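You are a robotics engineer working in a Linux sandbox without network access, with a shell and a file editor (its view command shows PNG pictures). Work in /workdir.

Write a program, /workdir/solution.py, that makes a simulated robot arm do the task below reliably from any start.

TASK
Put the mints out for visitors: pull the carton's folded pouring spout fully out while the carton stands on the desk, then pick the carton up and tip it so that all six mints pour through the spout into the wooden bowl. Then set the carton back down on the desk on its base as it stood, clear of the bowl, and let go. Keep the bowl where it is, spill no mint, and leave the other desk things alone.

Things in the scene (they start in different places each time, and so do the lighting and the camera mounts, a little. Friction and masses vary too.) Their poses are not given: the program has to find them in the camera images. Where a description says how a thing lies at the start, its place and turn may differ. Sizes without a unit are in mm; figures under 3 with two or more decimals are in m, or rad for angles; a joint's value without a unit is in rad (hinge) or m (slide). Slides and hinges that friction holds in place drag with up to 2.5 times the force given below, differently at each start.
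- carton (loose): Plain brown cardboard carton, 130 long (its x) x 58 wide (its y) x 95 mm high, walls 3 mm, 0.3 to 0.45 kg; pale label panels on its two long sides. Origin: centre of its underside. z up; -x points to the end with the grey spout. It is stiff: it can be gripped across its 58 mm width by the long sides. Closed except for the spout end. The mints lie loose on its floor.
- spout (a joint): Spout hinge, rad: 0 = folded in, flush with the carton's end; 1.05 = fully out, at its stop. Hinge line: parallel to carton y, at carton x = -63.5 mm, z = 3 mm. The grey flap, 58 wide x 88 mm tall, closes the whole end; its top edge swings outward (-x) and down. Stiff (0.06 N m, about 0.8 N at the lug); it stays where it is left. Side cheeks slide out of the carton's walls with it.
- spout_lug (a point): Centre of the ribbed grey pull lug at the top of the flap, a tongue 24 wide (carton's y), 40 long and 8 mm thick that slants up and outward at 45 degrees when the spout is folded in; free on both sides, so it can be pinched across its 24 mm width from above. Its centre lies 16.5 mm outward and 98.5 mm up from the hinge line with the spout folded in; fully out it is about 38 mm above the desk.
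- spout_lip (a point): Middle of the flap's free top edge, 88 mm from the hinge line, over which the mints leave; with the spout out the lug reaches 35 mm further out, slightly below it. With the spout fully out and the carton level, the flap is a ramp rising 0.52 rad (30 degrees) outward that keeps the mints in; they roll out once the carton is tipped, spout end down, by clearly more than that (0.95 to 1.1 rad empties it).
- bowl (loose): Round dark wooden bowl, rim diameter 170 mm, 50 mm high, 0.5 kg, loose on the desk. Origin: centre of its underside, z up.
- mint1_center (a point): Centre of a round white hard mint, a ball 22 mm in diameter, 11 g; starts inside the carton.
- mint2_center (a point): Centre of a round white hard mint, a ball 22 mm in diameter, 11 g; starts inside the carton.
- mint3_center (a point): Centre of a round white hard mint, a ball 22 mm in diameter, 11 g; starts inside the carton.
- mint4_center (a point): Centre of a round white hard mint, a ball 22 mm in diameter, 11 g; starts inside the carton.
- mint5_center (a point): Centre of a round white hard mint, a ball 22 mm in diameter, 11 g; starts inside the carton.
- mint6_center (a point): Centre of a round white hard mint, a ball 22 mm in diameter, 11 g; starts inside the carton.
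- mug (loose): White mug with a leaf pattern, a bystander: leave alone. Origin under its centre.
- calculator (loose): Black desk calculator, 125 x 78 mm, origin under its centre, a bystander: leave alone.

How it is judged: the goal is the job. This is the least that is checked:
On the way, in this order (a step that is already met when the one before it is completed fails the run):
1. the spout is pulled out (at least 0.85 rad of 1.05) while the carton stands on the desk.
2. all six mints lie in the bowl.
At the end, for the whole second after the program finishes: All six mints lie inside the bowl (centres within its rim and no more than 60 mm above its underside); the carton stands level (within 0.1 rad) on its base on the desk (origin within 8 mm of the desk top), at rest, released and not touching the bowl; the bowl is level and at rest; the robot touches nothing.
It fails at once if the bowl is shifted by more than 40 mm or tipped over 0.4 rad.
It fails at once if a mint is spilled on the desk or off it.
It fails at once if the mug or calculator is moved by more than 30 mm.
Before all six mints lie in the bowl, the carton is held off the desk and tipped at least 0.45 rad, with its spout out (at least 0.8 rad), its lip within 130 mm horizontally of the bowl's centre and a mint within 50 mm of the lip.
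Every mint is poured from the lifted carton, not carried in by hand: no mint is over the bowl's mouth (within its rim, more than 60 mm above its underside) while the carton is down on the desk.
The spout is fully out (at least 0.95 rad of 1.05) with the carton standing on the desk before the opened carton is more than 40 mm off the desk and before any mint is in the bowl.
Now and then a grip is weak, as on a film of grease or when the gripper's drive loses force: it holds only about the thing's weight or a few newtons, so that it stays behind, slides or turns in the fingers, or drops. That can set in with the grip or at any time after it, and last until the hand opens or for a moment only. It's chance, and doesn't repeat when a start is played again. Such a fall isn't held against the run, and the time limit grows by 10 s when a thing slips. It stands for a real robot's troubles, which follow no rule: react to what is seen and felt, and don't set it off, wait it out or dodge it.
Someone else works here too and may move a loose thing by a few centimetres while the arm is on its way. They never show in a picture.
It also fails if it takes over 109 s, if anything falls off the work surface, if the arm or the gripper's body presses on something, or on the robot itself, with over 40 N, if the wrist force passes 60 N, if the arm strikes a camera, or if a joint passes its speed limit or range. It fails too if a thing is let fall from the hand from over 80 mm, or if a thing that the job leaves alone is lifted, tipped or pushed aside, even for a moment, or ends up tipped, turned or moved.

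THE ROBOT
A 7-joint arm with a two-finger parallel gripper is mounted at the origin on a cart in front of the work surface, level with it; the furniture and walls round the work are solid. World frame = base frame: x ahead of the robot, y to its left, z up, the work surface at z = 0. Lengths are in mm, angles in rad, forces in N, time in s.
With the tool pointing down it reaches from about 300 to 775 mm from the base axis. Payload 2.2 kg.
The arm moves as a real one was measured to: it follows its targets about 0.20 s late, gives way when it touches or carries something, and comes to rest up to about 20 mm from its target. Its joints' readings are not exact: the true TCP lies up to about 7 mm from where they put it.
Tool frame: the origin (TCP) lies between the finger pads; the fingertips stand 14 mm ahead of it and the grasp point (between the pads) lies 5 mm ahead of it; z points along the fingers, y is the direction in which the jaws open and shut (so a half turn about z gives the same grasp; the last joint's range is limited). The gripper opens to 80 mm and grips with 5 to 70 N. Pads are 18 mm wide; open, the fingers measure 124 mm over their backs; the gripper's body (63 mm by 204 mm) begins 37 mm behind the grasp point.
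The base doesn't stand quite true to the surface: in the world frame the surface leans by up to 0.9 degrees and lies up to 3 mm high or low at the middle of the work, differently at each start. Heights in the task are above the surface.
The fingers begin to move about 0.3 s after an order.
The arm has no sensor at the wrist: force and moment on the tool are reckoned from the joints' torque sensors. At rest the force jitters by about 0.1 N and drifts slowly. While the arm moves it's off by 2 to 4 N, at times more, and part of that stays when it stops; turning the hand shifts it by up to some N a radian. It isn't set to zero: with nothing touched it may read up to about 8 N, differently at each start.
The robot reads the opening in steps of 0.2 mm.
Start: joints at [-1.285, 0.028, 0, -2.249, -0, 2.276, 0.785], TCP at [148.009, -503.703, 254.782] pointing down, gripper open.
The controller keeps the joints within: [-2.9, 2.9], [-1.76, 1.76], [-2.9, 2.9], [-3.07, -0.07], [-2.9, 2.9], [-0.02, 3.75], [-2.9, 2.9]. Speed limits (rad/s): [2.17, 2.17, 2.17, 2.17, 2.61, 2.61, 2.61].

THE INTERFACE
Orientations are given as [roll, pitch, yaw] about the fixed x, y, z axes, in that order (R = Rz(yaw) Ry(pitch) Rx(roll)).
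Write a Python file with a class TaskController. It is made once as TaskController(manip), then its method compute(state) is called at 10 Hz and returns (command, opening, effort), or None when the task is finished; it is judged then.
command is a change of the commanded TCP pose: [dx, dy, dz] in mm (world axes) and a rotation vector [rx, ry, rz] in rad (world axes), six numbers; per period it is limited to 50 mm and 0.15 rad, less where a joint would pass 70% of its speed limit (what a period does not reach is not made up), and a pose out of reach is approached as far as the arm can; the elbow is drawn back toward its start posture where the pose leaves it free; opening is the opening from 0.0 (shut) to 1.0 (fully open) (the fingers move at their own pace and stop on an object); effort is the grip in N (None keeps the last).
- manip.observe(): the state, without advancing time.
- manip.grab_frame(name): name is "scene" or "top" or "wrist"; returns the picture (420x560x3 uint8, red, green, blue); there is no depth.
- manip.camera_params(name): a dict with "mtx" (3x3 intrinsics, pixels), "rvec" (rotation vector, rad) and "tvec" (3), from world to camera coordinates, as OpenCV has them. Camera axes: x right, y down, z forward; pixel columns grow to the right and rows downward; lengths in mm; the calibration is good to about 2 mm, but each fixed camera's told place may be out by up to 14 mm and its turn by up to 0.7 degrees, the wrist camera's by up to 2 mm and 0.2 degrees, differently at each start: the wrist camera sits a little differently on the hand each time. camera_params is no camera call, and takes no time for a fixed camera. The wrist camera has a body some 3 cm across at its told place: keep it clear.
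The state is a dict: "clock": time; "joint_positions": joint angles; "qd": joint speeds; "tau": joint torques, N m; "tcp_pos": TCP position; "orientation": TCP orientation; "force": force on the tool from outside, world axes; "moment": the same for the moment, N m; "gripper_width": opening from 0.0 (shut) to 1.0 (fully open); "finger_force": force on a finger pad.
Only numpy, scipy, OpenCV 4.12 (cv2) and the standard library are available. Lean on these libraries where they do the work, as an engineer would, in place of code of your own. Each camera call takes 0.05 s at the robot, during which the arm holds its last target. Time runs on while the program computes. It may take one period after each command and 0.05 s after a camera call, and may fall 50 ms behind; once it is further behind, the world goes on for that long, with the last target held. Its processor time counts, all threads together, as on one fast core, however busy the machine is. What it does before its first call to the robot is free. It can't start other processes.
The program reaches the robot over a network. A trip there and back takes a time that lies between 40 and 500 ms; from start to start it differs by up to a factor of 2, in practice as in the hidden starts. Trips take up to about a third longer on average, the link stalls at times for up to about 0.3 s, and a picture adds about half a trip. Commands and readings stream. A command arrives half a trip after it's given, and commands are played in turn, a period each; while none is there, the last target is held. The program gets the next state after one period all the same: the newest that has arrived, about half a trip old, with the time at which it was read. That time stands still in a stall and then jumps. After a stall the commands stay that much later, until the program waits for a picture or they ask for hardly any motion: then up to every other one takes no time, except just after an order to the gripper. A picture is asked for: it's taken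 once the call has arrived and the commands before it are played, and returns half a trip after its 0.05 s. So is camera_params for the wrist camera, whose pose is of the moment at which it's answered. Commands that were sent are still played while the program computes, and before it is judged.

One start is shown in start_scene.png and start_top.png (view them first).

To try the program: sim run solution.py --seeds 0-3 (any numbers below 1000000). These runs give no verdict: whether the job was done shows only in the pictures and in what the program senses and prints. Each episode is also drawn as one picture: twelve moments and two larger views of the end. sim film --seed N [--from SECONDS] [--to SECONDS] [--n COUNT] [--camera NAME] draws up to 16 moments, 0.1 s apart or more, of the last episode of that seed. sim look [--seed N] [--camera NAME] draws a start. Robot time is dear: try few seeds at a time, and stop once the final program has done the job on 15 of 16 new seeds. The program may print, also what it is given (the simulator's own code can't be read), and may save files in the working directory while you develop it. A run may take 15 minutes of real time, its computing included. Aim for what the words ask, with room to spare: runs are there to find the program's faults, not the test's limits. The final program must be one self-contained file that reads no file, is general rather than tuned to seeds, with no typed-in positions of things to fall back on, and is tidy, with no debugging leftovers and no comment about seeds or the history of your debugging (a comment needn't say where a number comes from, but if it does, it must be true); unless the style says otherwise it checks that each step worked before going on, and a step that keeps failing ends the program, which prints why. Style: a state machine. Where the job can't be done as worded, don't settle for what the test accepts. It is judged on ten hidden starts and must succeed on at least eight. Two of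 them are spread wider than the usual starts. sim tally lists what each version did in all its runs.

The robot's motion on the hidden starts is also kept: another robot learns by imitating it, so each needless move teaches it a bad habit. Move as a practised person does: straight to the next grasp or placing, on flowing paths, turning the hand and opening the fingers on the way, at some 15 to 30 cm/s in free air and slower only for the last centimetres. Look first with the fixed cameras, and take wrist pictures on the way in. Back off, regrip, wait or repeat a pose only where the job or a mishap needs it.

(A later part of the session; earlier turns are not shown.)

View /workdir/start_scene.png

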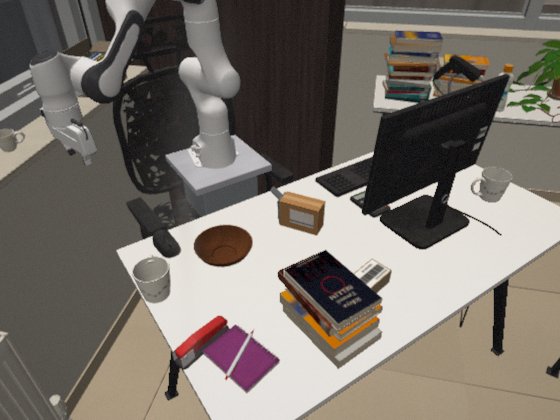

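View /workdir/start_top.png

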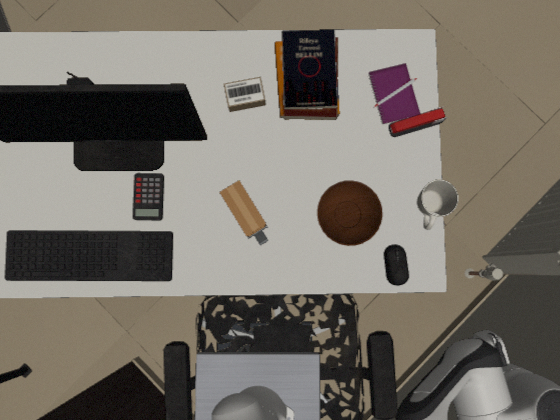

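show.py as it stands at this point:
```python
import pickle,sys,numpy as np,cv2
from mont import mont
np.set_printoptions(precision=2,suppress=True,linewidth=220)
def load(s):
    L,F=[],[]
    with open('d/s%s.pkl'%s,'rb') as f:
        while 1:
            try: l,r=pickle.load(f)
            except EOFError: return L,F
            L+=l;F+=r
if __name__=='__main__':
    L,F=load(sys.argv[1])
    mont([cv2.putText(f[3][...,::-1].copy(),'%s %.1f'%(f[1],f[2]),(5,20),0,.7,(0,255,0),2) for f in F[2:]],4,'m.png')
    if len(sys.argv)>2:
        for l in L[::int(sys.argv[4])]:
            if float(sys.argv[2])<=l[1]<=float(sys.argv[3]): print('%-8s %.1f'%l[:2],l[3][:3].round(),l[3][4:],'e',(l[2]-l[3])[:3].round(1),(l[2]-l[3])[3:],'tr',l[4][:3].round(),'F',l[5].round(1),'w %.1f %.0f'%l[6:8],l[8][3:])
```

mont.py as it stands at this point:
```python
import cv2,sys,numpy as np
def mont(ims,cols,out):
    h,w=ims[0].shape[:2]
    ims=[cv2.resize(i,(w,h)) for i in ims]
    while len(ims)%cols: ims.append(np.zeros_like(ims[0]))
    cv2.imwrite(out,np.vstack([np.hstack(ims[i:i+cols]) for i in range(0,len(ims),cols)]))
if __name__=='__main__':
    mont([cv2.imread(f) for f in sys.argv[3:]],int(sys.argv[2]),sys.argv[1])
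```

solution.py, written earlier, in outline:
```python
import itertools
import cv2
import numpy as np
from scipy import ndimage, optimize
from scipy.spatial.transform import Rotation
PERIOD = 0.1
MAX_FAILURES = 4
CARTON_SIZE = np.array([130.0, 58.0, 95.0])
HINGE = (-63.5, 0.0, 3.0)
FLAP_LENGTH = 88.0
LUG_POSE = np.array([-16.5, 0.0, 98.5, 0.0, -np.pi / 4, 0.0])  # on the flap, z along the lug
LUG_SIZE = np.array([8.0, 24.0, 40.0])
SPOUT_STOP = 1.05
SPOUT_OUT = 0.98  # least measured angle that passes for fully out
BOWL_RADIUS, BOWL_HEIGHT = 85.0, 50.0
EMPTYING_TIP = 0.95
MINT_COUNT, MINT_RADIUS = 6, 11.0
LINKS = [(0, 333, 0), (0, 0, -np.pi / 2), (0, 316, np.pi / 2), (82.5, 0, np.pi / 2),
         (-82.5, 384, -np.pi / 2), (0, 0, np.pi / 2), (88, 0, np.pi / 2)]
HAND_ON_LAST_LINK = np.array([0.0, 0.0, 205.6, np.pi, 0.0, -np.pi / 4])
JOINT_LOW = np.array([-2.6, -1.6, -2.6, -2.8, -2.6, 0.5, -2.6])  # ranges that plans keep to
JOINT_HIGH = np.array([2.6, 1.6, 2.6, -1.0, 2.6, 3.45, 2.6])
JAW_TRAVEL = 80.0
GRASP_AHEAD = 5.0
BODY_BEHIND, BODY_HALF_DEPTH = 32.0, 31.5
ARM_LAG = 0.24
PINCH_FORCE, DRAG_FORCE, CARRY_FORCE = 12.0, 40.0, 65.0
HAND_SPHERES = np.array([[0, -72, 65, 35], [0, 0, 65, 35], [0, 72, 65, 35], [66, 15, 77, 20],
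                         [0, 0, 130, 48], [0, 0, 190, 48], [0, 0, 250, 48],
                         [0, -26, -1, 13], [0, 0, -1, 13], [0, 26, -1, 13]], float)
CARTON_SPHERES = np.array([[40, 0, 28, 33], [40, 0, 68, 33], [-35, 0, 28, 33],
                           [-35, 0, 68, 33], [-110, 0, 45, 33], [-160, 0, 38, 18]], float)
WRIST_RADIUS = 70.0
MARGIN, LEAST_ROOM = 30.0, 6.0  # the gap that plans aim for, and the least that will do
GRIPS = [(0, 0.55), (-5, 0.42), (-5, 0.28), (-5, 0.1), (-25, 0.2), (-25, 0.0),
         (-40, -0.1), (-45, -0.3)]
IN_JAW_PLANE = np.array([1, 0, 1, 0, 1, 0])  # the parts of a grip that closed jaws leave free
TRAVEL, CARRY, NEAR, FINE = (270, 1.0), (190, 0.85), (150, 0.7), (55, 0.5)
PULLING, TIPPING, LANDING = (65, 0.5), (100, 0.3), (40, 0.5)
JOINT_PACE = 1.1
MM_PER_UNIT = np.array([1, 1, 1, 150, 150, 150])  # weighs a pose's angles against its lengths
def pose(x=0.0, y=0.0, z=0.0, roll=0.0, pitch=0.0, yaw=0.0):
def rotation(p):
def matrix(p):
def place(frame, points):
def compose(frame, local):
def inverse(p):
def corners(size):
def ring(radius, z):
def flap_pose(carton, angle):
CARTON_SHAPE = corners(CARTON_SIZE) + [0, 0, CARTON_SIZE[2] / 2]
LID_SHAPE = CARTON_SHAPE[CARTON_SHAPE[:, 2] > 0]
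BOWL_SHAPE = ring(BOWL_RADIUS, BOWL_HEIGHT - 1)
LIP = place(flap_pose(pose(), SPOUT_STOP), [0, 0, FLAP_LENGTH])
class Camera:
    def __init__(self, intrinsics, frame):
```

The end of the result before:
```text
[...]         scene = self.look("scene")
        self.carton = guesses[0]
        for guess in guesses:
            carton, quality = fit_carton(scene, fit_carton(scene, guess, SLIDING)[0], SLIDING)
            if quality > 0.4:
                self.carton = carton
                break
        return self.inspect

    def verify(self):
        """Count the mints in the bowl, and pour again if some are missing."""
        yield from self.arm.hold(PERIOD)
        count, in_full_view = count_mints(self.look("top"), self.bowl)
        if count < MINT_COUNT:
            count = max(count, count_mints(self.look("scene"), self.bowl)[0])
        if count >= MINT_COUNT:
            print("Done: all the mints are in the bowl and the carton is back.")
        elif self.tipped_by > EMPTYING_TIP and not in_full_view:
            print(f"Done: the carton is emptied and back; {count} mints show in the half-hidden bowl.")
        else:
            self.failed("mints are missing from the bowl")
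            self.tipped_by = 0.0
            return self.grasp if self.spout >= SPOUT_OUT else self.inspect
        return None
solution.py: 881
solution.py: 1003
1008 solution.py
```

```bash
cd /workdir; cat > t10.py <<'E'
from solution import *
from show import load
from mont import mont
ims=[]
for s in (6,63,102,14,104,100,28,61):
    L,F=load(s); f=[f for f in F if f[:2]==('wrist','pour')][-1]; v=View(f[3],None)
    ims+=[f[3][...,::-1],np.dstack([v.cardboard*255,v.wood*255,v.bare*255])]
mont([cv2.resize(i,(420,315)) for i in ims],4,'m.png')
E
python3 t10.py
```

View /workdir/m.png

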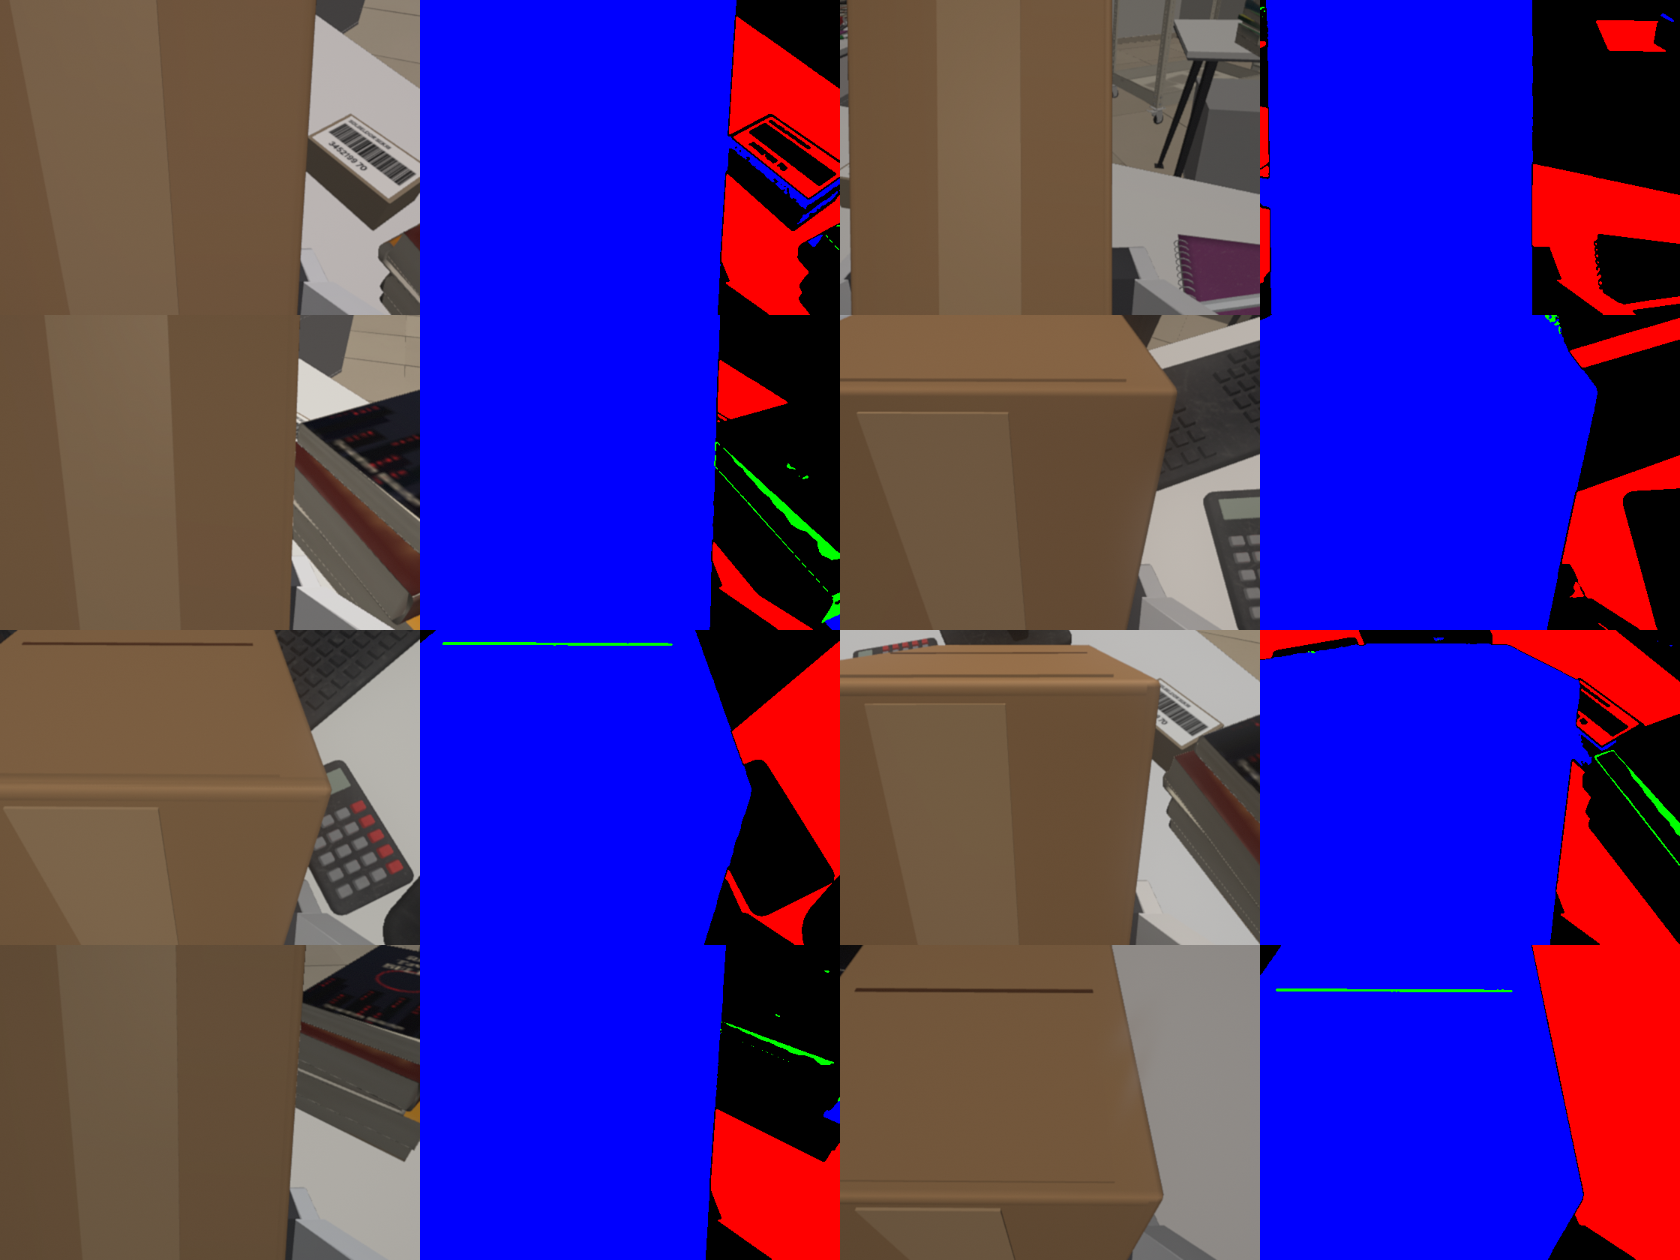

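```bash
cd /workdir && sed -n 1,520p solution.py
```

```bash
cd /workdir && sed -n 520,1020p solution.py
```

```text
"""Pull out a carton's spout, pour its mints into a bowl and put the carton back.

A pose is [x, y, z, roll, pitch, yaw] in mm and rad. The hand's pose is the TCP's
turned half round its x axis, so that z runs up the hand and a hand that points
straight down has no roll or pitch, like the standing carton. Negative pitch
tips the spout end down.
"""
import itertools

import cv2
import numpy as np
from scipy import ndimage, optimize
from scipy.spatial.transform import Rotation

PERIOD = 0.1
MAX_FAILURES = 4

# The carton, its spout and the bowl.
CARTON_SIZE = np.array([130.0, 58.0, 95.0])
HINGE = (-63.5, 0.0, 3.0)
FLAP_LENGTH = 88.0
LUG_POSE = np.array([-16.5, 0.0, 98.5, 0.0, -np.pi / 4, 0.0])  # on the flap, z along the lug
LUG_SIZE = np.array([8.0, 24.0, 40.0])
SPOUT_STOP = 1.05
SPOUT_OUT = 0.98  # least measured angle that passes for fully out
BOWL_RADIUS, BOWL_HEIGHT = 85.0, 50.0
EMPTYING_TIP = 0.95
MINT_COUNT, MINT_RADIUS = 6, 11.0

# The robot. Links are modified Denavit-Hartenberg rows: a, d, alpha.
LINKS = [(0, 333, 0), (0, 0, -np.pi / 2), (0, 316, np.pi / 2), (82.5, 0, np.pi / 2),
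         (-82.5, 384, -np.pi / 2), (0, 0, np.pi / 2), (88, 0, np.pi / 2)]
HAND_ON_LAST_LINK = np.array([0.0, 0.0, 205.6, np.pi, 0.0, -np.pi / 4])
JOINT_LOW = np.array([-2.6, -1.6, -2.6, -2.8, -2.6, 0.5, -2.6])  # ranges that plans keep to
JOINT_HIGH = np.array([2.6, 1.6, 2.6, -1.0, 2.6, 3.45, 2.6])
JAW_TRAVEL = 80.0
GRASP_AHEAD = 5.0
BODY_BEHIND, BODY_HALF_DEPTH = 32.0, 31.5
ARM_LAG = 0.24
PINCH_FORCE, DRAG_FORCE, CARRY_FORCE = 12.0, 40.0, 65.0

# Spheres (x, y, z, radius) that stand for the hand and the carton in clearance checks.
HAND_SPHERES = np.array([[0, -72, 65, 35], [0, 0, 65, 35], [0, 72, 65, 35], [66, 15, 77, 20],
                         [0, 0, 130, 48], [0, 0, 190, 48], [0, 0, 250, 48],
                         [0, -26, -1, 13], [0, 0, -1, 13], [0, 26, -1, 13]], float)
CARTON_SPHERES = np.array([[40, 0, 28, 33], [40, 0, 68, 33], [-35, 0, 28, 33],
                           [-35, 0, 68, 33], [-110, 0, 45, 33], [-160, 0, 38, 18]], float)
WRIST_RADIUS = 70.0
MARGIN, LEAST_ROOM = 30.0, 6.0  # the gap that plans aim for, and the least that will do

# Ways to grip the carton: place along its length and the hand's lean.
GRIPS = [(0, 0.55), (-5, 0.42), (-5, 0.28), (-5, 0.1), (-25, 0.2), (-25, 0.0),
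         (-40, -0.1), (-45, -0.3)]
IN_JAW_PLANE = np.array([1, 0, 1, 0, 1, 0])  # the parts of a grip that closed jaws leave free

# Paces (mm/s, rad/s).
TRAVEL, CARRY, NEAR, FINE = (270, 1.0), (190, 0.85), (150, 0.7), (55, 0.5)
PULLING, TIPPING, LANDING = (65, 0.5), (100, 0.3), (40, 0.5)
JOINT_PACE = 1.1
MM_PER_UNIT = np.array([1, 1, 1, 150, 150, 150])  # weighs a pose's angles against its lengths


# ---------------------------------------------------------------- geometry

def pose(x=0.0, y=0.0, z=0.0, roll=0.0, pitch=0.0, yaw=0.0):
    return np.array([x, y, z, roll, pitch, yaw], float)


def rotation(p):
    return Rotation.from_euler("xyz", p[..., 3:])


def matrix(p):
    m = np.zeros(p.shape[:-1] + (4, 4))
    m[..., :3, :3], m[..., :3, 3], m[..., 3, 3] = rotation(p).as_matrix(), p[..., :3], 1
    return m


def place(frame, points):
    return rotation(frame).apply(points) + frame[..., :3]


def compose(frame, local):
    angles = (rotation(frame) * rotation(local)).as_euler("xyz")
    return np.concatenate([place(frame, local[..., :3]), angles], -1)


def inverse(p):
    back = rotation(p).inv()
    return np.r_[-back.apply(p[:3]), back.as_euler("xyz")]


def corners(size):
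    return np.array(list(itertools.product((-0.5, 0.5), repeat=3))) * size


def ring(radius, z):
    a = np.linspace(0, 2 * np.pi, 40, endpoint=False)
    return np.c_[radius * np.cos(a), radius * np.sin(a), np.full_like(a, z)]


def flap_pose(carton, angle):
    return compose(carton, pose(*HINGE, pitch=-angle))


CARTON_SHAPE = corners(CARTON_SIZE) + [0, 0, CARTON_SIZE[2] / 2]
LID_SHAPE = CARTON_SHAPE[CARTON_SHAPE[:, 2] > 0]
BOWL_SHAPE = ring(BOWL_RADIUS, BOWL_HEIGHT - 1)
LIP = place(flap_pose(pose(), SPOUT_STOP), [0, 0, FLAP_LENGTH])


# ---------------------------------------------------------------- vision

class Camera:
    """A pinhole camera; `frame` takes camera coordinates to world coordinates."""

    def __init__(self, intrinsics, frame):
        self.intrinsics, self.frame = intrinsics, frame

    @classmethod
    def from_params(cls, params):
        extrinsics = np.eye(4)
        extrinsics[:3, :3] = cv2.Rodrigues(np.array(params["rvec"], float))[0]
        extrinsics[:3, 3] = np.ravel(params["tvec"])
        return cls(np.array(params["mtx"], float), np.linalg.inv(extrinsics))

    def shift(self, offset):
        self.frame[:3, 3] += offset

    def project(self, points):
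        p = (points - self.frame[:3, 3]) @ (self.frame[:3, :3] @ self.intrinsics.T)
        return p[..., :2] / np.maximum(p[..., 2:], 1.0)

    def onto_plane(self, pixels, z):
        to_ray = self.frame[:3, :3] @ np.linalg.inv(self.intrinsics)
        rays = np.c_[pixels, np.ones(len(pixels))] @ to_ray.T
        return self.frame[:3, 3] + rays * (z - self.frame[2, 3]) / rays[:, 2:]


def sample(image, pixels, order=1, mode="constant"):
    return ndimage.map_coordinates(image, [pixels[..., 1], pixels[..., 0]], order=order, mode=mode)


def despeckle(mask):
    return cv2.medianBlur(mask.astype(np.uint8), 3)


def blobs(mask, least_area=40):
    found = cv2.findContours(mask, cv2.RETR_EXTERNAL, cv2.CHAIN_APPROX_NONE)[0]
    return [c[:, 0] for c in found if cv2.contourArea(c) >= least_area]


def largest_part(mask):
    labels = ndimage.label(mask)[0]
    return mask & (labels == np.bincount(labels[mask], minlength=1).argmax())


def hull(pixels):
    return pixels[cv2.convexHull(pixels.astype(np.float32), returnPoints=False).ravel()]


def hull_mask(pixels, like):
    return cv2.fillConvexPoly(np.zeros_like(like), hull(pixels).round().astype(np.int32), 1)


def outside_hull(vertices, pixels):
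    """Signed distance of pixels from the convex hull of the vertices."""
    polygon = hull(vertices)
    sides = np.roll(polygon, -1, 0) - polygon
    normals = sides[:, ::-1] * [1, -1] / np.linalg.norm(sides, axis=1, keepdims=True)
    return (pixels @ normals.T - (polygon * normals).sum(1)).max(1)


class View:
    """A picture, with its colours taken relative to the white of the desk."""

    def __init__(self, image, camera):
        self.camera = camera
        smooth = cv2.GaussianBlur(image.astype(np.float32), (0, 0), 0.9)
        few = smooth[::6, ::6].reshape(-1, 3)
        tint = np.ptp(few, axis=1) / (few.max(1) + 1)
        greys = few[tint <= max(0.22, tint.min())]
        light = greys.sum(1)
        white = np.median(greys[light >= 0.85 * np.percentile(light, 90)], 0) + 1
        red, green, blue = cv2.split(smooth / white)
        self.brightness = (red + green + blue) / 3
        self.warmth = red - blue
        self.saturation = self.warmth / (red + 1e-3)
        hue = (green - blue) / np.maximum(self.warmth, 1e-3) - 0.2 * self.saturation
        warm = self.warmth > 0.06
        self.cardboard = despeckle(warm & (self.saturation > 0.22) & (hue > 0.345))
        self.wood = despeckle(warm & (self.saturation > 0.14) & (hue > 0.08) & (hue <= 0.345))
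        self.bare = despeckle((self.brightness > 0.86) & (np.abs(self.saturation) < 0.1))

    def outline(self, mask, points, against_desk, reach=70.0):
        """Sub-pixel edge points of the blobs in the mask within `reach` mm of a shape.

        With `against_desk`, only those that border on bare desk.
        """
        expected = self.camera.project(points)
        distance = np.linalg.norm(points.mean(0) - self.camera.frame[:3, 3])
        gate = reach * self.camera.intrinsics[0, 0] / distance
        near = [b for b in blobs(mask) if outside_hull(expected, b.mean(0)[None])[0] < gate / 2]
        edge = np.vstack(near + [np.empty((0, 2))])
        in_picture = ((edge > 3) & (edge < np.array(mask.shape[::-1]) - 4)).all(1)
        edge = edge[in_picture & (outside_hull(expected, edge) < gate)]
        edge = edge[::1 + len(edge) // 250]
        slopes = [cv2.Sobel(self.warmth, -1, 1, 0), cv2.Sobel(self.warmth, -1, 0, 1)]
        normals = np.stack([sample(s, edge) for s in slopes], 1)
        normals /= np.linalg.norm(normals, axis=1, keepdims=True) + 1e-9
        across = edge + np.linspace(-2.5, 2.5, 11)[:, None, None] * normals
        weights = sample(cv2.magnitude(*slopes), across)[..., None] ** 4 + 1e-12
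        edge = (across * weights).sum(0) / weights.sum(0)
        return edge[sample(self.bare, edge - 4 * normals, 0) > 0] if against_desk else edge


def fit_shape(shape, guess, spread, view, mask, against_desk=False):
    """Fit a convex shape to its outline in one of the view's masks.

    `spread` is how far each part of the pose is expected to lie from the guess.
    Returns the pose and its quality: the share of the outline that it explains.
    """
    edge = view.outline(mask, place(guess, shape), against_desk)
    if len(edge) < 40:
        return guess, 0.0

    def misses(step):
        return outside_hull(view.camera.project(place(guess + step * spread, shape)), edge)

    def residuals(step, scale):
        miss = misses(step)
        return np.r_[miss / np.hypot(1, miss / scale), step]

    step = np.zeros(6)
    for scale in (max(6.0, 2 * np.abs(misses(step)).mean()), 3.0, 1.0):
        step = optimize.least_squares(residuals, step, args=(scale,), ftol=1e-3, max_nfev=15).x
    miss = misses(step)
    weights = np.where(miss < -5, 0.4, 1.0)  # glare and things in front leave edges well inside
    plausible = np.abs(step).max() < 4.5
    return guess + step * spread, plausible * np.average(np.abs(miss) < 1.5, weights=weights)


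# Spreads for a carton that stands, only slides, may lean, is newly gripped or slips in the hand.
STANDING = np.array([40, 40, 6, 0.01, 0.01, 0.3])
SLIDING = np.array([40, 40, 0, 0, 0, 0.3])
LEANING = np.array([40, 40, 20, 0.06, 0.18, 0.3])
GRIPPED = np.array([2, 3, 2, 0.015, 0.01, 0.015])
SLIPPING = np.array([8, 0.3, 8, 0.003, 0.3, 0.003])


def fit_carton(view, guess, spread):
    """Fit the whole box or, as the grey spout may hide all but the lid, the lid alone."""
    fits = [fit_shape(CARTON_SHAPE, guess, spread, view, view.cardboard)]
    if fits[0][1] < 0.95:
        fits.append(fit_shape(LID_SHAPE, guess, spread, view, view.cardboard))
    return max(fits, key=lambda fit: fit[1])


def fit_bowl(view, guess):
    return fit_shape(BOWL_SHAPE, guess, pose(40, 40), view, view.wood, against_desk=True)


def fit_grip(view, grip, spread, turns=(0.0,)):
    """The hand's pose on the carton it holds, from a wrist view in the hand's frame."""
    held = place(inverse(grip), CARTON_SHAPE)
    for turn in turns:
        shift, quality = fit_shape(held, pose(pitch=turn), spread, view, view.cardboard)
        if quality > 0.55:
            return compose(grip, inverse(shift))
    return None


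def find_by_size(view, mask, z, size):
    """Pose on the desk of the blob whose footprint at height z best matches `size`."""
    best, least = None, 0.6
    for blob in blobs(mask, 300):
        points = view.camera.onto_plane(blob, z)[:, :2].astype(np.float32)
        centre, sides, degrees = cv2.minAreaRect(points)
        mismatch = np.abs(np.log(np.sort(sides)[::-1] / size)).sum()
        around = blob.mean(0) + 1.3 * (blob - blob.mean(0))
        if mismatch < least and sample(view.bare, around, 0).mean() > 0.5:
            yaw = np.radians(degrees + 90 * (sides[0] < sides[1]))
            best, least = pose(*centre, yaw=yaw), mismatch
    return best


def find_carton(top):
    """The standing carton in the top view; the spout end is the one with the dark lug."""
    guess = find_by_size(top, top.cardboard, CARTON_SIZE[2], CARTON_SIZE[:2] + [3, 6])
    if guess is None:
        return None
    carton = fit_shape(LID_SHAPE, guess, SLIDING, top, top.cardboard)[0]

    def lug_contrast(candidate):
        lug = compose(flap_pose(candidate, 0.0), LUG_POSE)
        spots = place(lug, [[0, 0, 5], [0, -24, 12], [0, 24, 12]])
        on_lug, *beside = sample(top.brightness, top.camera.project(spots))
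        return max(beside) - on_lug

    return max((compose(carton, pose(yaw=turn)) for turn in (0, np.pi)), key=lug_contrast)


def find_bowl(top):
    guess = find_by_size(top, top.wood, BOWL_HEIGHT, 2 * BOWL_RADIUS)
    return None if guess is None else fit_bowl(top, pose(*guess[:2]))[0]


def measure_spout(view, carton):
    """The spout's angle at which the lug is evenly coloured and it and the lip end on edges."""
    angles = np.arange(-0.03, SPOUT_STOP + 0.1, 0.005)
    flaps = compose(carton, np.array([pose(*HINGE, pitch=-a) for a in angles]))
    lugs = compose(flaps, LUG_POSE)
    channels = [np.log(view.brightness + 0.15), 2 * view.warmth]
    run = np.linspace(-1, 1, 7)

    def contrast(frames, x, y, z, across):
        """Colour change, in each frame, between a line of points shifted both ways `across`."""
        line = np.stack(np.broadcast_arrays(np.reshape(x, (-1, 1)), y, z), -1)
        points = np.array([line + across, line - across]) @ rotation(frames).inv().as_matrix()
        pixels = view.camera.project(points + frames[:, None, :3])
        change = sum(np.ptp(sample(c, pixels, mode="nearest"), axis=0) for c in channels)
        return np.sqrt(change.clip(0.02, 0.4)).mean(1)

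    top, side, tip = LUG_SIZE / 2
    eye = rotation(lugs).inv().apply(view.camera.frame[:3, 3] - lugs[:, :3])
    tip_edge = np.where(eye[:, 2] > tip, -top, top)  # from beyond the tip, its lower edge shows
    score = contrast(lugs, tip_edge, 8 * run, tip, (0, 0, 0.6)) ** 2
    score /= contrast(lugs, top, 8 * run, 8, (0, 0, 9)).clip(0.3) ** 2
    for sign in (-1, 1):
        score *= contrast(lugs, top, sign * side, tip - 8 + 6 * run, (0, 2.5, 0))
        score *= contrast(flaps, 0, sign * (side + 9) + 4 * run, FLAP_LENGTH, (-1.5, 0, 4))
    return angles[ndimage.gaussian_filter1d(score, 4).argmax()]


def count_mints(view, bowl):
    """The number of mints seen in the bowl, and whether its bottom is in full view."""
    bottom = hull_mask(view.camera.project(place(bowl, ring(50, 1.5 * MINT_RADIUS))), view.wood)
    rim = hull_mask(view.camera.project(place(bowl, BOWL_SHAPE)), view.wood)
    peaks = cv2.GaussianBlur(view.brightness, (0, 0), 1.0)
    peaks = (peaks == ndimage.maximum_filter(peaks, 5)) & (peaks > 0.6) & (view.wood == 0)
    # What is not wood and reaches in over the rim hides the bowl; the mints are islands.
    parts = ndimage.label(view.wood == 0)[0]
    hidden = np.isin(parts, np.unique(parts[rim == 0])) & (parts > 0)
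    return ndimage.label(peaks & ~hidden & (rim > 0))[1], not hidden[bottom > 0].any()


class Clutter:
    """Distance to the other desk things: the space that neither fixed camera sees through.

    The largest thing to reach the top of the mapped space is the monitor's screen, and counts
    as endlessly tall and wide. What it hides from the side, in front of it, counts as flat.
    """

    LOW, HIGH, CELL = np.array([300.0, -560.0, 5.0]), np.array([1000.0, 700.0, 210.0]), 12.0
    FLAT_CELLS = 3

    def __init__(self, views, ignored):
        self.origin = self.LOW.copy()
        axes = [np.arange(low, high, self.CELL) for low, high in zip(self.LOW, self.HIGH)]
        cells = np.stack(np.meshgrid(*axes, indexing="ij"), -1)
        filled = np.ones(cells.shape[:3], bool)
        for view in views:
            pixels = view.camera.project(cells[filled])
            filled[filled] = sample(self.silhouettes(view, ignored), pixels, 0)
        # Parts that float are chance crossings of two silhouettes.
        parts = ndimage.label(filled)[0]
        filled &= np.isin(parts, np.unique(parts[..., :self.FLAT_CELLS]))
        screen = np.maximum.accumulate(largest_part(filled[..., -1]), axis=1)
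        filled = np.dstack([filled] + [screen] * 10)
        if screen.any():
            rows, columns = np.nonzero(screen)
            front = rows[columns < columns.min() + 4].min()
            filled[:front, columns.min():, self.FLAT_CELLS:] = False
        outside, inside = (ndimage.distance_transform_edt(m) for m in (~filled, filled))
        self.field = self.CELL * (outside - inside + filled - 0.5)

    def silhouettes(self, view, ignored):
        """Whatever hides the desk, apart from the ignored shapes."""
        kernel = np.ones((5, 5), np.uint8)
        floor = (corners(self.HIGH - self.LOW) + (self.HIGH + self.LOW) / 2) * [1, 1, 0]
        bare = cv2.morphologyEx(view.bare, cv2.MORPH_OPEN, kernel)
        desk = hull_mask(np.vstack(blobs(bare & hull_mask(view.camera.project(floor), bare))), bare)
        things = desk & ~largest_part(bare > 0)
        for points in ignored:
            things[cv2.dilate(hull_mask(view.camera.project(points), bare), kernel) > 0] = 0
        return cv2.morphologyEx(things, cv2.MORPH_OPEN, kernel)

    def shift(self, offset):
        self.origin += offset

    def distance(self, points):
        cells = np.moveaxis((points - self.origin) / self.CELL, -1, 0)
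        return ndimage.map_coordinates(self.field, cells, order=1, mode="nearest")


# ---------------------------------------------------------------- planning

def link_frames(joints):
    """Frames of the seven links and the hand, for a batch of joint vectors."""
    frames = [np.eye(4)]
    for (a, d, alpha), angle in zip(LINKS, joints.T):
        c, s = np.cos(alpha), np.sin(alpha)
        link = np.array([[1, 0, 0, a], [0, c, -s, -s * d], [0, s, c, c * d], [0, 0, 0, 1]])
        turn = np.tile(np.eye(4), (len(joints), 1, 1))
        turn[:, 0, 0] = turn[:, 1, 1] = np.cos(angle)
        turn[:, 1, 0], turn[:, 0, 1] = np.sin(angle), -np.sin(angle)
        frames.append(frames[-1] @ link @ turn)
    return np.stack(frames[1:] + [frames[-1] @ matrix(HAND_ON_LAST_LINK)], 1)


def solve_joints(joints, goals):
    """Damped least-squares inverse kinematics from nearby joint vectors.

    Like the arm's controller, it draws the elbow back. Also returns the wrists' centres.
    """
    joints = joints * [1, 1, 0.7, 1, 1, 1, 1]
    for _ in range(2):
        frames = link_frames(joints)
        hand, axes, origins = frames[:, 7], frames[:, :7, :3, 2], frames[:, :7, :3, 3]
        columns = np.concatenate([np.cross(axes, hand[:, None, :3, 3] - origins) / 1000, axes], 2)
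        turn = Rotation.from_matrix(goals[:, :3, :3] @ hand[:, :3, :3].transpose(0, 2, 1))
        error = np.c_[(goals - hand)[:, :3, 3] / 1000, turn.as_rotvec()]
        normal = columns.transpose(0, 2, 1) @ columns + 1e-4 * np.eye(6)
        joints = joints + (columns @ np.linalg.solve(normal, error[..., None]))[..., 0]
    return joints, frames[:, 4, :3, 3]


def between(routes):
    """Poses along each leg of a batch of routes, as (step, route, 4, 4) matrices."""
    legs = []
    for start, end in itertools.pairwise(routes.swapaxes(0, 1)):
        length = np.linalg.norm((end - start) * MM_PER_UNIT, axis=1).mean()
        legs.append(np.linspace(start, end, 2 + int(length / 40))[1:])
    return np.array([matrix(step) for step in np.concatenate(legs)])


def gaps(distance, frames, spheres):
    """For each frame, the least gap from its spheres to what the function `distance` maps."""
    centres = spheres[:, :3] @ frames[..., :3, :3].swapaxes(-1, -2) + frames[..., None, :3, 3]
    return (distance(centres) - spheres[:, 3]).min(-1)


def crowding(gap, margin=MARGIN):
    return (np.maximum(margin - gap, 0) / 13) ** 3


def route_costs(routes, joints, distance, margin=MARGIN):
    """Rate routes of the hand by joint travel, joint range and clearance."""
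    frames = between(np.array(routes))
    costs = crowding(gaps(distance, frames, HAND_SPHERES), margin).sum(0)
    joints = np.tile(joints, (len(routes), 1))
    for goals in frames:
        reached, wrist = solve_joints(joints, goals)
        costs += np.linalg.norm(reached - joints, axis=1)
        costs += ((np.abs(reached - reached.clip(JOINT_LOW, JOINT_HIGH)) / 0.06) ** 3).sum(1)
        costs += crowding(distance(wrist) - WRIST_RADIUS, margin)
        joints = reached
    return costs


VIEWPOINTS = np.array([pose(-55, 0, 185, pitch=0.15), pose(-75, 0, 188),
                       pose(-97, 0, 195, pitch=-0.15), pose(-122, 0, 205, pitch=-0.28)])


def plan_viewpoint(carton, route, joints, distance):
    """A hand pose over the spout end, to follow `route`, that shows the lid and the lug."""
    options = compose(carton, VIEWPOINTS)
    costs = route_costs([route + [o] for o in options], joints, distance, margin=MARGIN + 15)
    return options[np.argmin(costs + 5 * np.arange(len(options)))]


def pull_route(carton, start, held_point, first_pitch, last_pitch):
    """Hand poses that swing a point of the flap about the hinge, from `start` to the stop.

    The hand turns with the flap at first; after that the lug pivots in the light pinch.
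    """
    route = []
    for angle in np.linspace(start, SPOUT_STOP + 0.07, 7):
        point = place(flap_pose(carton, angle), held_point)
        pitch = max(last_pitch, first_pitch - 0.8 * (angle - start))
        route.append(compose(pose(*point, 0, pitch, carton[5]), pose(z=GRASP_AHEAD)))
    return route


def pull_options(carton, start):
    """Pull routes, at several leans of the hand, for a pinch on the outer half of the lug."""
    held_point = place(LUG_POSE, [0, 0, 6])
    leans = [(0.3, 0.15), (0.25, 0.0), (0.1, -0.1), (0.1, -0.25), (-0.1, -0.25), (-0.25, -0.25),
             (-0.5, -0.5)]
    return np.array([pull_route(carton, start, held_point, *lean) for lean in leans])


def plan_pull(carton, start, hand, joints, distance):
    routes = pull_options(carton, start)
    costs = route_costs(np.insert(routes[:, ::3], 0, hand, 1), joints, distance)
    return routes[np.argmin(costs - 3 * (routes[:, 0, 4] - routes[:, -1, 4]))]


def room(carton, routes, distance):
    """The gap left by the best of some hand routes, given as matrices in the carton's frame."""
    return gaps(distance, matrix(carton) @ routes, HAND_SPHERES).min(1).max()


def plan_room(carton, routes, distance):
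    """A place for the carton, close to where it stands, that leaves room for one of the routes."""
    steps = np.linspace(-75, 75, 7)
    moves = np.array([pose(x, y, yaw=yaw) for x in steps for y in steps for yaw in (-0.5, 0, 0.5)])
    ways = np.array([matrix(carton + share * moves) for share in (0.33, 0.66, 1.0)])
    costs = crowding(np.array([room(carton + move, routes, distance) for move in moves]))
    costs += crowding(gaps(distance, ways, CARTON_SPHERES)).mean(0)
    return carton + moves[np.argmin(costs + np.linalg.norm(moves * MM_PER_UNIT, axis=1) / 40)]


def pour_route(bowl, yaw, swing):
    """Carton poses with the lip just short of the bowl's centre: ready, flap level, emptied.

    The carton arrives at `yaw` and turns about its lip by `swing` as it tips.
    """
    lips = []
    for tip, height, share in ((0.2, 56, 0.0), (0.5, 30, 0.2), (0.78, 29, 0.6), (1.06, 29, 1.0)):
```

```text
    for tip, height, share in ((0.2, 56, 0.0), (0.5, 30, 0.2), (0.78, 29, 0.6), (1.06, 29, 1.0)):
        over_bowl = pose(*bowl[:3], yaw=yaw + share * swing)
        lips.append(compose(over_bowl, pose(18, 0, BOWL_HEIGHT + height, pitch=-tip)))
    return compose(np.array(lips), pose(*-LIP))


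def lifted(carton, height=BOWL_HEIGHT + 28):
    return pose(*carton[:2], carton[2] + height, yaw=carton[5])


def grip_pose(x, pitch):
    """The hand's pose on the carton, as deep as the gripper's body allows."""
    body = BODY_BEHIND * np.cos(pitch) - BODY_HALF_DEPTH * abs(np.sin(pitch))
    return pose(x, 0, CARTON_SIZE[2] + 6 - body, pitch=pitch)


PULL_ROUTES = np.array([matrix(route) for route in pull_options(pose(), 0.0)])
GRIP_ROUTES = np.array([matrix(np.linspace(pose(-65, 0, 150), grip_pose(*grip), 5))
                        for grip in GRIPS])


def plan_pour(carton, bowl, hand, joints, distance):
    """The grip and the (yaw, swing) over the bowl that make the easiest clear pour."""
    grips = [grip_pose(*grip) for grip in GRIPS]
    headings = np.array([(yaw, -np.sign(yaw) * swing) for yaw in np.linspace(-2, 2.8, 25)
                         for swing in (0, 0.35, 0.7) if swing <= abs(yaw) / 1.5])
    pick_up = [lifted(carton, 45), carton, lifted(carton)]
    paths = np.array([np.vstack([pick_up, pour_route(bowl, *h)]) for h in headings])
    routes = np.concatenate([compose(paths.reshape(-1, 6), g).reshape(paths.shape) for g in grips])
    costs = route_costs(np.insert(routes, 0, hand, 1), joints, distance).reshape(len(grips), -1)
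    costs += crowding(gaps(distance, between(paths), CARTON_SPHERES)).sum(0)
    costs += np.linalg.norm((paths[:, len(pick_up)] - carton) * MM_PER_UNIT, axis=1) / 50
    costs += 4 * np.abs(headings[:, 1]) + 12 * (headings[:, 0] - 2).clip(0)
    costs += np.c_[[abs(g[0]) / 15 + 10 * g[4] ** 2 for g in grips]]
    grip, heading = np.unravel_index(costs.argmin(), costs.shape)
    return grips[grip], headings[heading]


def timed(start, joints, legs):
    """A pose for each period along (goal, pace) legs, with corners and ends rounded."""
    points, times, joints = [start], [0.0], solve_joints(joints[None], matrix(start[None]))[0]
    for goal, pace in legs:
        lengths = np.linalg.norm((goal - points[-1]).reshape(2, 3), axis=1)
        duration = (lengths / pace).max() + 1e-6
        pieces = int(np.ceil(duration / 0.3))
        for point in np.linspace(points[-1], goal, pieces + 1)[1:]:
            before, joints = joints, solve_joints(joints, matrix(point[None]))[0]
            turning = np.abs(joints - before).max() / JOINT_PACE
            points.append(point)
            times.append(times[-1] + max(duration / pieces, turning))
    ticks = np.arange(-2 * PERIOD, times[-1] + 4 * PERIOD, PERIOD)
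    path = np.stack([np.interp(ticks, times, column) for column in np.transpose(points)], 1)
    window = np.hanning(9)[1:-1]
    return ndimage.convolve1d(path, window / window.sum(), axis=0, mode="nearest")


# ---------------------------------------------------------------- the arm

class Arm:
    """Streams poses to the arm and trims away its sag and friction.

    The moving methods are generators of controller commands.
    """

    TRIM_GAIN = 1.0
    TRIM_LIMIT = np.array([25, 25, 25, 0.08, 0.08, 0.08])

    def __init__(self, state, trip):
        self.sense(state)
        self.delay = trip + ARM_LAG
        self.target, self.sent, self.trim = self.hand, self.hand, np.zeros(6)
        self.stamps, self.targets = [self.clock], [self.target]
        self.trimmed_at = self.clock
        self.opening, self.effort = JAW_TRAVEL, PINCH_FORCE

    def sense(self, state):
        upward = Rotation.from_euler("xyz", state["orientation"]) * Rotation.from_euler("x", np.pi)
        self.hand = np.r_[state["tcp_pos"], upward.as_euler("xyz")]
        self.clock = state["clock"]
        self.joints = np.array(state["joint_positions"])
        self.force = np.array(state["force"])
        self.width = state["gripper_width"] * JAW_TRAVEL
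        self.squeeze = state["finger_force"]

    def update_trim(self):
        """Integrate the miss from the target that the arm should have reached by now."""
        if self.clock == self.trimmed_at:
            return
        self.trimmed_at = self.clock
        times = self.clock - self.delay + np.linspace(-0.15, 0.1, 11)
        due = np.stack([np.interp(times, self.stamps[-20:], column)
                        for column in np.transpose(self.targets[-20:])], 1)
        misses = due - self.hand
        miss = misses[np.linalg.norm(misses * MM_PER_UNIT, axis=1).argmin()]
        speed = np.linalg.norm((due[-1] - due[0]) * MM_PER_UNIT) / np.ptp(times)
        gain = self.TRIM_GAIN / (1 + (speed / 120) ** 2)  # at speed a miss is mostly timing
        self.trim += gain * PERIOD * miss.clip(-self.TRIM_LIMIT / 2, self.TRIM_LIMIT / 2)
        self.trim = self.trim.clip(-self.TRIM_LIMIT, self.TRIM_LIMIT)

    def command(self, target, trimming=True):
        if trimming:
            self.update_trim()
        self.target = target
        self.stamps.append(max(self.clock, self.stamps[-1] + 0.95 * PERIOD))
        self.targets.append(target)
        last, self.sent = self.sent, target + self.trim
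        turn = (rotation(self.sent) * rotation(last).inv()).as_rotvec()
        return np.r_[self.sent[:3] - last[:3], turn], self.opening / JAW_TRAVEL, self.effort

    def move(self, legs, within=None, stop=lambda: False):
        """Follow the legs and, if asked, settle `within` mm. False if `stop` cut it short."""
        for target in timed(self.target, self.joints, legs):
            if stop():
                return False
            yield self.command(target)
        for _ in range(10 if within else 0):
            if stop():
                return False
            if np.linalg.norm((self.hand - self.target)[:3]) < within:
                break
            yield self.command(self.target)
        return True

    def back_off(self):
        """After a bump, take back the targets that the arm has not been able to reach."""
        for target in self.targets[-2:-12:-2]:
            yield self.command(target, trimming=False)

    def hold(self, seconds, until=lambda: False):
        """Keep still for up to `seconds`. Returns whether `until` came true."""
        for _ in range(round(seconds / PERIOD)):
            if until():
                return True
            yield self.command(self.target, trimming=False)
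        return until()

    def jaws(self, opening, effort=None):
        self.opening, self.effort = opening, effort or self.effort
        yield self.command(self.target, trimming=False)

    def bump_test(self, newtons):
        """A test for the force on the hand having changed by `newtons` from now."""
        before = self.force
        return lambda: np.linalg.norm(self.force - before) > newtons


# ---------------------------------------------------------------- the task

class GiveUp(Exception):
    """The job cannot be finished; the message says why."""


class TaskController:
    """A state machine. Each state is a generator of commands that returns the next state.

    survey > inspect > pinch > pull > inspect > grasp > carry > pour > set_down > verify

    A carton that shifts in the fingers is set down and taken again; one that drops
    is looked for in `recover`. Both lead back to `inspect`, which decides what is left.
    """

    def __init__(self, manip):
        self.manip = manip
        self.cameras = {name: Camera.from_params(manip.camera_params(name))
                        for name in ("top", "scene")}
        self.arm = self.wrist = self.clutter = None
        self.carton = self.bowl = self.home = None
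        self.scene_carton = None  # as the scene camera first saw it, until the cameras are aligned
        self.spout = 0.0
        self.way_out = []  # legs that take the hand clear before it travels
        self.errand = None  # legs that bring the held carton back over its home
        self.last_pitch = None  # of the hand, at the end of the pull
        self.grip = None  # the hand's pose on the carton
        self.heading = None  # yaw and swing of the pour
        self.tipped_by = 0.0
        self.mishap = None  # counted once the carton is safely down
        self.failures = {}
        self.commands = self.run()

    def compute(self, state):
        if self.arm:
            self.arm.sense(state)
        return next(self.commands, None)

    def run(self):
        try:
            self.survey()
            state = self.inspect
            while state:
                state = yield from state()
        except GiveUp as reason:
            print(f"Stopped: {reason}.")

    # -- helpers

    def failed(self, what):
        self.failures[what] = self.failures.get(what, 0) + 1
        if self.failures[what] >= MAX_FAILURES:
            raise GiveUp(f"{what}, {MAX_FAILURES} times")
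        print(f"{self.arm.clock:.1f} s: {what}.")

    def look(self, name):
        image = self.manip.grab_frame(name)
        self.arm.sense(self.manip.observe())
        if name == "wrist":
            return View(image, Camera(self.wrist.intrinsics,
                                      matrix(self.arm.hand) @ self.wrist.frame))
        return View(image, self.cameras[name])

    def align_cameras(self, scene, carton):
        """Shift all that the fixed cameras tell, so that it agrees with the wrist camera."""
        seen, quality = fit_carton(scene, pose(*carton[:2], yaw=carton[5]), SLIDING)
        moved = seen - self.scene_carton if quality > 0.4 else pose()
        offset = (carton - self.carton - moved)[:3]
        for thing in (*self.cameras.values(), self.clutter):
            thing.shift(offset)
        self.bowl[:3] += offset
        self.scene_carton = None

    def track_bowl(self, scene):
        """Follow the bowl if it has been moved. Returns whether it has."""
        bowl, quality = fit_bowl(scene, self.bowl)
        moved = quality > 0.7 and np.linalg.norm(bowl - self.bowl) > 12
        if moved:
            self.bowl = bowl
        return moved

    def distance_with_bowl(self, points):
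        """Distance to the clutter or the bowl, whichever is nearer."""
        offset = points - self.bowl[:3]
        beside = np.linalg.norm(offset[..., :2], axis=-1) - BOWL_RADIUS
        to_bowl = np.hypot(beside.clip(0), (offset[..., 2] - BOWL_HEIGHT).clip(0))
        return np.minimum(to_bowl, self.clutter.distance(points))

    def stands_clear(self):
        """Whether the carton stands level and neither it nor its spout touches the bowl."""
        lug = compose(flap_pose(self.carton, self.spout), LUG_POSE)
        axis = np.linspace(lug[:2], place(self.carton, [45, 0, 0])[:2], 10)
        gap = np.linalg.norm(axis - self.bowl[:2], axis=1).min() - BOWL_RADIUS
        return np.abs(self.carton[3:5]).max() < 0.06 and gap > CARTON_SIZE[1] / 2

    def held_carton(self):
        return compose(self.arm.hand, inverse(self.grip))

    def dropped(self):
        return self.arm.width < CARTON_SIZE[1] - 8

    def grip_failing(self):
        return self.dropped() or self.arm.squeeze < CARRY_FORCE / 2

    def look_at_grip(self, spread, turns=(0.0,)):
        view = self.look("wrist")
        view.camera = self.wrist
        return fit_grip(view, self.grip, spread, turns)

    def slipped(self):
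        """Measure the grip afresh. Returns whether the carton has shifted in the fingers."""
        grip = self.look_at_grip(SLIPPING, turns=(0.0, 0.35, -0.35, 0.7))
        if grip is None:
            return True
        shift, self.grip = grip - self.grip, grip
        return np.linalg.norm(shift[:3]) > 5 or abs(shift[4]) > 0.08

    def carry_along(self, legs, stop, within=None):
        """Move through poses of the held carton."""
        grip = self.grip * IN_JAW_PLANE
        legs = [(compose(carton, grip), pace) for carton, pace in legs]
        return (yield from self.arm.move(legs, within, stop))

    def reach(self, goal, height, within):
        """Come down on a goal from `height` above it. False if the hand bumps on the way."""
        legs = [(goal + pose(z=height), NEAR), (goal + pose(z=20), NEAR), (goal, FINE)]
        reached = yield from self.arm.move(legs, within, self.arm.bump_test(12))
        if not reached:
            yield from self.arm.back_off()
        return reached

    def let_go(self, opening, rise):
        yield from self.arm.jaws(opening)
        if not (yield from self.arm.hold(2.0, lambda: self.arm.width > opening - 14)):
            raise GiveUp("the fingers do not open")
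        self.way_out = [(self.arm.target + pose(z=rise), NEAR)]

    # -- states

    def survey(self):
        """Find the carton, the bowl and the clutter with the fixed cameras."""
        asked = self.manip.observe()["clock"]
        self.wrist = Camera.from_params(self.manip.camera_params("wrist"))
        state = self.manip.observe()
        self.arm = Arm(state, trip=min(state["clock"] - asked, 0.5))
        self.wrist.frame = matrix(inverse(self.arm.hand)) @ self.wrist.frame
        top, scene = self.look("top"), self.look("scene")
        self.carton, self.bowl = find_carton(top), find_bowl(top)
        if self.carton is None or self.bowl is None:
            raise GiveUp("the carton or the bowl is not to be seen")
        scene.camera.shift((self.bowl - fit_bowl(scene, self.bowl)[0])[:3])
        self.scene_carton = fit_carton(scene, self.carton, SLIDING)[0]
        lug = place(compose(flap_pose(self.carton, 0.1), LUG_POSE), corners(LUG_SIZE + 10))
        self.clutter = Clutter([top, scene], [place(self.carton, CARTON_SHAPE), lug,
                                              place(self.bowl, BOWL_SHAPE)])

    def inspect(self):
        """Measure the carton and its spout from above, and decide what is left to do."""
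        arm = self.arm
        route = [arm.target] + [goal for goal, _ in self.way_out]
        viewpoint = plan_viewpoint(lifted(self.carton, 0), route, arm.joints, self.clutter.distance)
        yield from arm.move(self.way_out + [(viewpoint, TRAVEL)])
        self.way_out = []
        if self.scene_carton is None:
            scene = None
            yield from arm.hold(0.3)
        else:
            scene = self.look("scene")
        wrist = self.look("wrist")
        carton, quality = fit_carton(wrist, self.carton * [1, 1, 1, 0, 0, 1], STANDING)
        if quality < 0.75 and self.grip is not None:
            carton, quality = fit_carton(wrist, self.carton, LEANING)
        if quality < 0.6:
            self.failed("the carton is not where it was seen")
            return self.recover
        if scene:
            self.align_cameras(scene, carton)
        self.carton, self.spout = carton, measure_spout(wrist, carton)
        if self.grip is not None and not self.stands_clear():
            self.errand = [(lifted(carton), NEAR), (lifted(self.home), CARRY)]
            return self.grasp
        self.home, self.errand = carton, None
        if self.tipped_by:
            return self.verify
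        if self.spout >= SPOUT_OUT:
            return self.grasp
        pull_room = room(carton, PULL_ROUTES, self.distance_with_bowl)
        if pull_room < min(LEAST_ROOM, room(carton, GRIP_ROUTES, self.distance_with_bowl)):
            self.failed("there is no room to pull the spout")
            self.home = plan_room(carton, PULL_ROUTES, self.distance_with_bowl)
            self.errand = [(lifted(carton, 22), FINE), (lifted(self.home, 22), NEAR)]
            return self.grasp
        if self.last_pitch is not None:
            self.failed("the spout is not fully out")
        return self.pinch

    def pinch(self):
        """Take the lug between the fingertips."""
        arm = self.arm
        route = plan_pull(self.carton, self.spout, arm.target, arm.joints, self.distance_with_bowl)
        arm.opening = LUG_SIZE[1] + 26
        if (yield from self.reach(route[0], max(25, CARTON_SIZE[2] + 25 - route[0][2]), 4.5)):
            yield from arm.jaws(0.0, PINCH_FORCE)
            carton, quality = fit_carton(self.look("wrist"), self.carton, STANDING / 3)
            if quality > 0.6:
                self.carton = carton
            yield from arm.hold(1.5, lambda: arm.squeeze > 3 or arm.width < LUG_SIZE[1] / 2)
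            if abs(arm.width - LUG_SIZE[1]) < 4:
                self.last_pitch = route[-1][4]
                return self.pull
        yield from self.let_go(max(arm.width, LUG_SIZE[1]) + 22, 40)
        self.failed("the fingers missed the lug")
        return self.inspect

    def pull(self):
        """Swing the spout out to its stop; draw the carton out by it if it is too hemmed in to grip."""
        arm = self.arm
        pinched = place(arm.hand, [0, 0, -GRASP_AHEAD])
        held_point = place(inverse(flap_pose(self.carton, self.spout)), pinched) * [1, 0, 1]
        route = pull_route(self.carton, self.spout, held_point, arm.target[4], self.last_pitch)
        bumped = arm.bump_test(18)
        legs = [(goal, PULLING) for goal in route[1:]]
        pulled = yield from arm.move(legs, 3.5, lambda: bumped() or arm.width < LUG_SIZE[1] - 8)
        if pulled and room(self.carton, GRIP_ROUTES, self.distance_with_bowl) < LEAST_ROOM:
            hold = compose(inverse(self.carton), arm.target + pose(z=5))
            self.carton = plan_room(self.carton, GRIP_ROUTES, self.distance_with_bowl)
            arm.effort = DRAG_FORCE
            yield from arm.move([(compose(self.carton, hold), PULLING)], 8.0, bumped)
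        if bumped():
            yield from arm.back_off()
        yield from self.let_go(LUG_SIZE[1] + 20, max(30, CARTON_SIZE[2] + 10 - arm.target[2]))
        return self.inspect

    def grasp(self):
        """Bring the fingers round the carton's long sides, in a way that suits the pour."""
        arm = self.arm
        arm.opening = JAW_TRAVEL
        grip, self.heading = plan_pour(self.carton, self.bowl, arm.target, arm.joints,
                                       self.clutter.distance)
        if (yield from self.reach(compose(self.carton, grip), 45, 6.0)):
            return self.squeeze
        yield from self.let_go(JAW_TRAVEL, 50)
        self.failed("the hand bumped on its way to the carton")
        return self.inspect

    def squeeze(self):
        """Close the fingers on the carton and measure how they hold it."""
        arm = self.arm
        yield from arm.jaws(0.0, CARRY_FORCE)
        self.track_bowl(self.look("scene"))
        yield from arm.hold(1.5, lambda: arm.squeeze > 5 or self.dropped())
        self.grip = compose(inverse(self.carton), arm.hand) * IN_JAW_PLANE
        grip = self.look_at_grip(GRIPPED)
        on_carton = grip is not None and abs(arm.width - CARTON_SIZE[1]) < 4
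        if on_carton and not self.grip_failing():
            self.grip = grip
            return self.set_down if self.errand else self.carry
        yield from self.let_go(JAW_TRAVEL, 50)
        self.failed("the fingers have no firm hold of the carton")
        return self.squeeze if on_carton else self.inspect

    def carry(self):
        """Bring the lip over the bowl, then check the grip and the bowl's place."""
        ready = pour_route(self.bowl, *self.heading)[0]
        legs = [(lifted(self.carton), NEAR), (ready, CARRY)]
        arrived = yield from self.carry_along(legs, self.grip_failing)
        if self.dropped():
            return self.recover
        bowl_moved = arrived and self.track_bowl(self.look("scene"))
        if self.slipped() or not arrived or self.grip_failing():
            self.errand, self.mishap = [(lifted(self.home), CARRY)], "the grip gave way"
            return self.set_down
        if bowl_moved:
            ready = pour_route(self.bowl, *self.heading)[0]
            yield from self.carry_along([(ready, NEAR)], self.grip_failing)
        return self.pour

    def pour(self):
        """Tip the carton about its lip until it is empty."""
        ready, *tipping = pour_route(self.bowl, *self.heading)
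        if (yield from self.carry_along([(c, TIPPING) for c in tipping], self.grip_failing)):
            yield from self.arm.hold(0.4, self.grip_failing)
        if not self.dropped() and self.slipped():
            self.mishap = "the grip gave way"
        self.tipped_by = max(-self.held_carton()[4], -ready[4])
        back = [c + pose(z=8) for c in tipping[::-1] if -c[4] < self.tipped_by - 0.1]
        self.errand = [(c, CARRY) for c in back + [ready, lifted(self.home)]]
        return self.set_down

    def set_down(self):
        """Follow the errand's legs, stand the carton at its home and let go."""
        arm = self.arm
        bumped = arm.bump_test(18)
        legs = self.errand + [(self.home + pose(z=22), NEAR), (self.home - pose(z=3), LANDING)]
        yield from self.carry_along(legs, lambda: self.dropped() or bumped(), within=6.0)
        if self.dropped():
            return self.recover
        if self.held_carton()[2] > self.home[2] + 10:
            yield from arm.back_off()
            self.failed("the carton met something on its way down")
            self.slipped()
            self.errand = [(lifted(self.home, self.held_carton()[2] - self.home[2] + 20), NEAR)]
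            return self.set_down
        self.carton = self.home
        yield from self.let_go(JAW_TRAVEL, 50)
        if self.mishap:
            self.failed(self.mishap)
            self.mishap = None
        return self.inspect

    def recover(self):
        """Find a carton that has dropped or is not where it was expected."""
        guesses = [lifted(self.carton, 0)]
        if self.arm.opening == 0:
            held = self.held_carton()
            guesses = np.linspace(pose(*held[:2], self.home[2], yaw=held[5]), guesses[0], 3)
            self.mishap = None
            yield from self.let_go(JAW_TRAVEL, 20)
            self.failed("the carton dropped")
        scene = self.look("scene")
        self.carton = guesses[0]
        for guess in guesses:
            carton, quality = fit_carton(scene, fit_carton(scene, guess, SLIDING)[0], SLIDING)
            if quality > 0.4:
                self.carton = carton
                break
        return self.inspect

    def verify(self):
        """Count the mints in the bowl, and pour again if some are missing."""
        yield from self.arm.hold(PERIOD)
        count, in_full_view = count_mints(self.look("top"), self.bowl)
        if count < MINT_COUNT:
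            count = max(count, count_mints(self.look("scene"), self.bowl)[0])
        if count >= MINT_COUNT:
            print("Done: all the mints are in the bowl and the carton is back.")
        elif self.tipped_by > EMPTYING_TIP and not in_full_view:
            print(f"Done: the carton is emptied and back; {count} mints show in the half-hidden bowl.")
        else:
            self.failed("mints are missing from the bowl")
            self.tipped_by = 0.0
            return self.grasp if self.spout >= SPOUT_OUT else self.inspect
        return None
```

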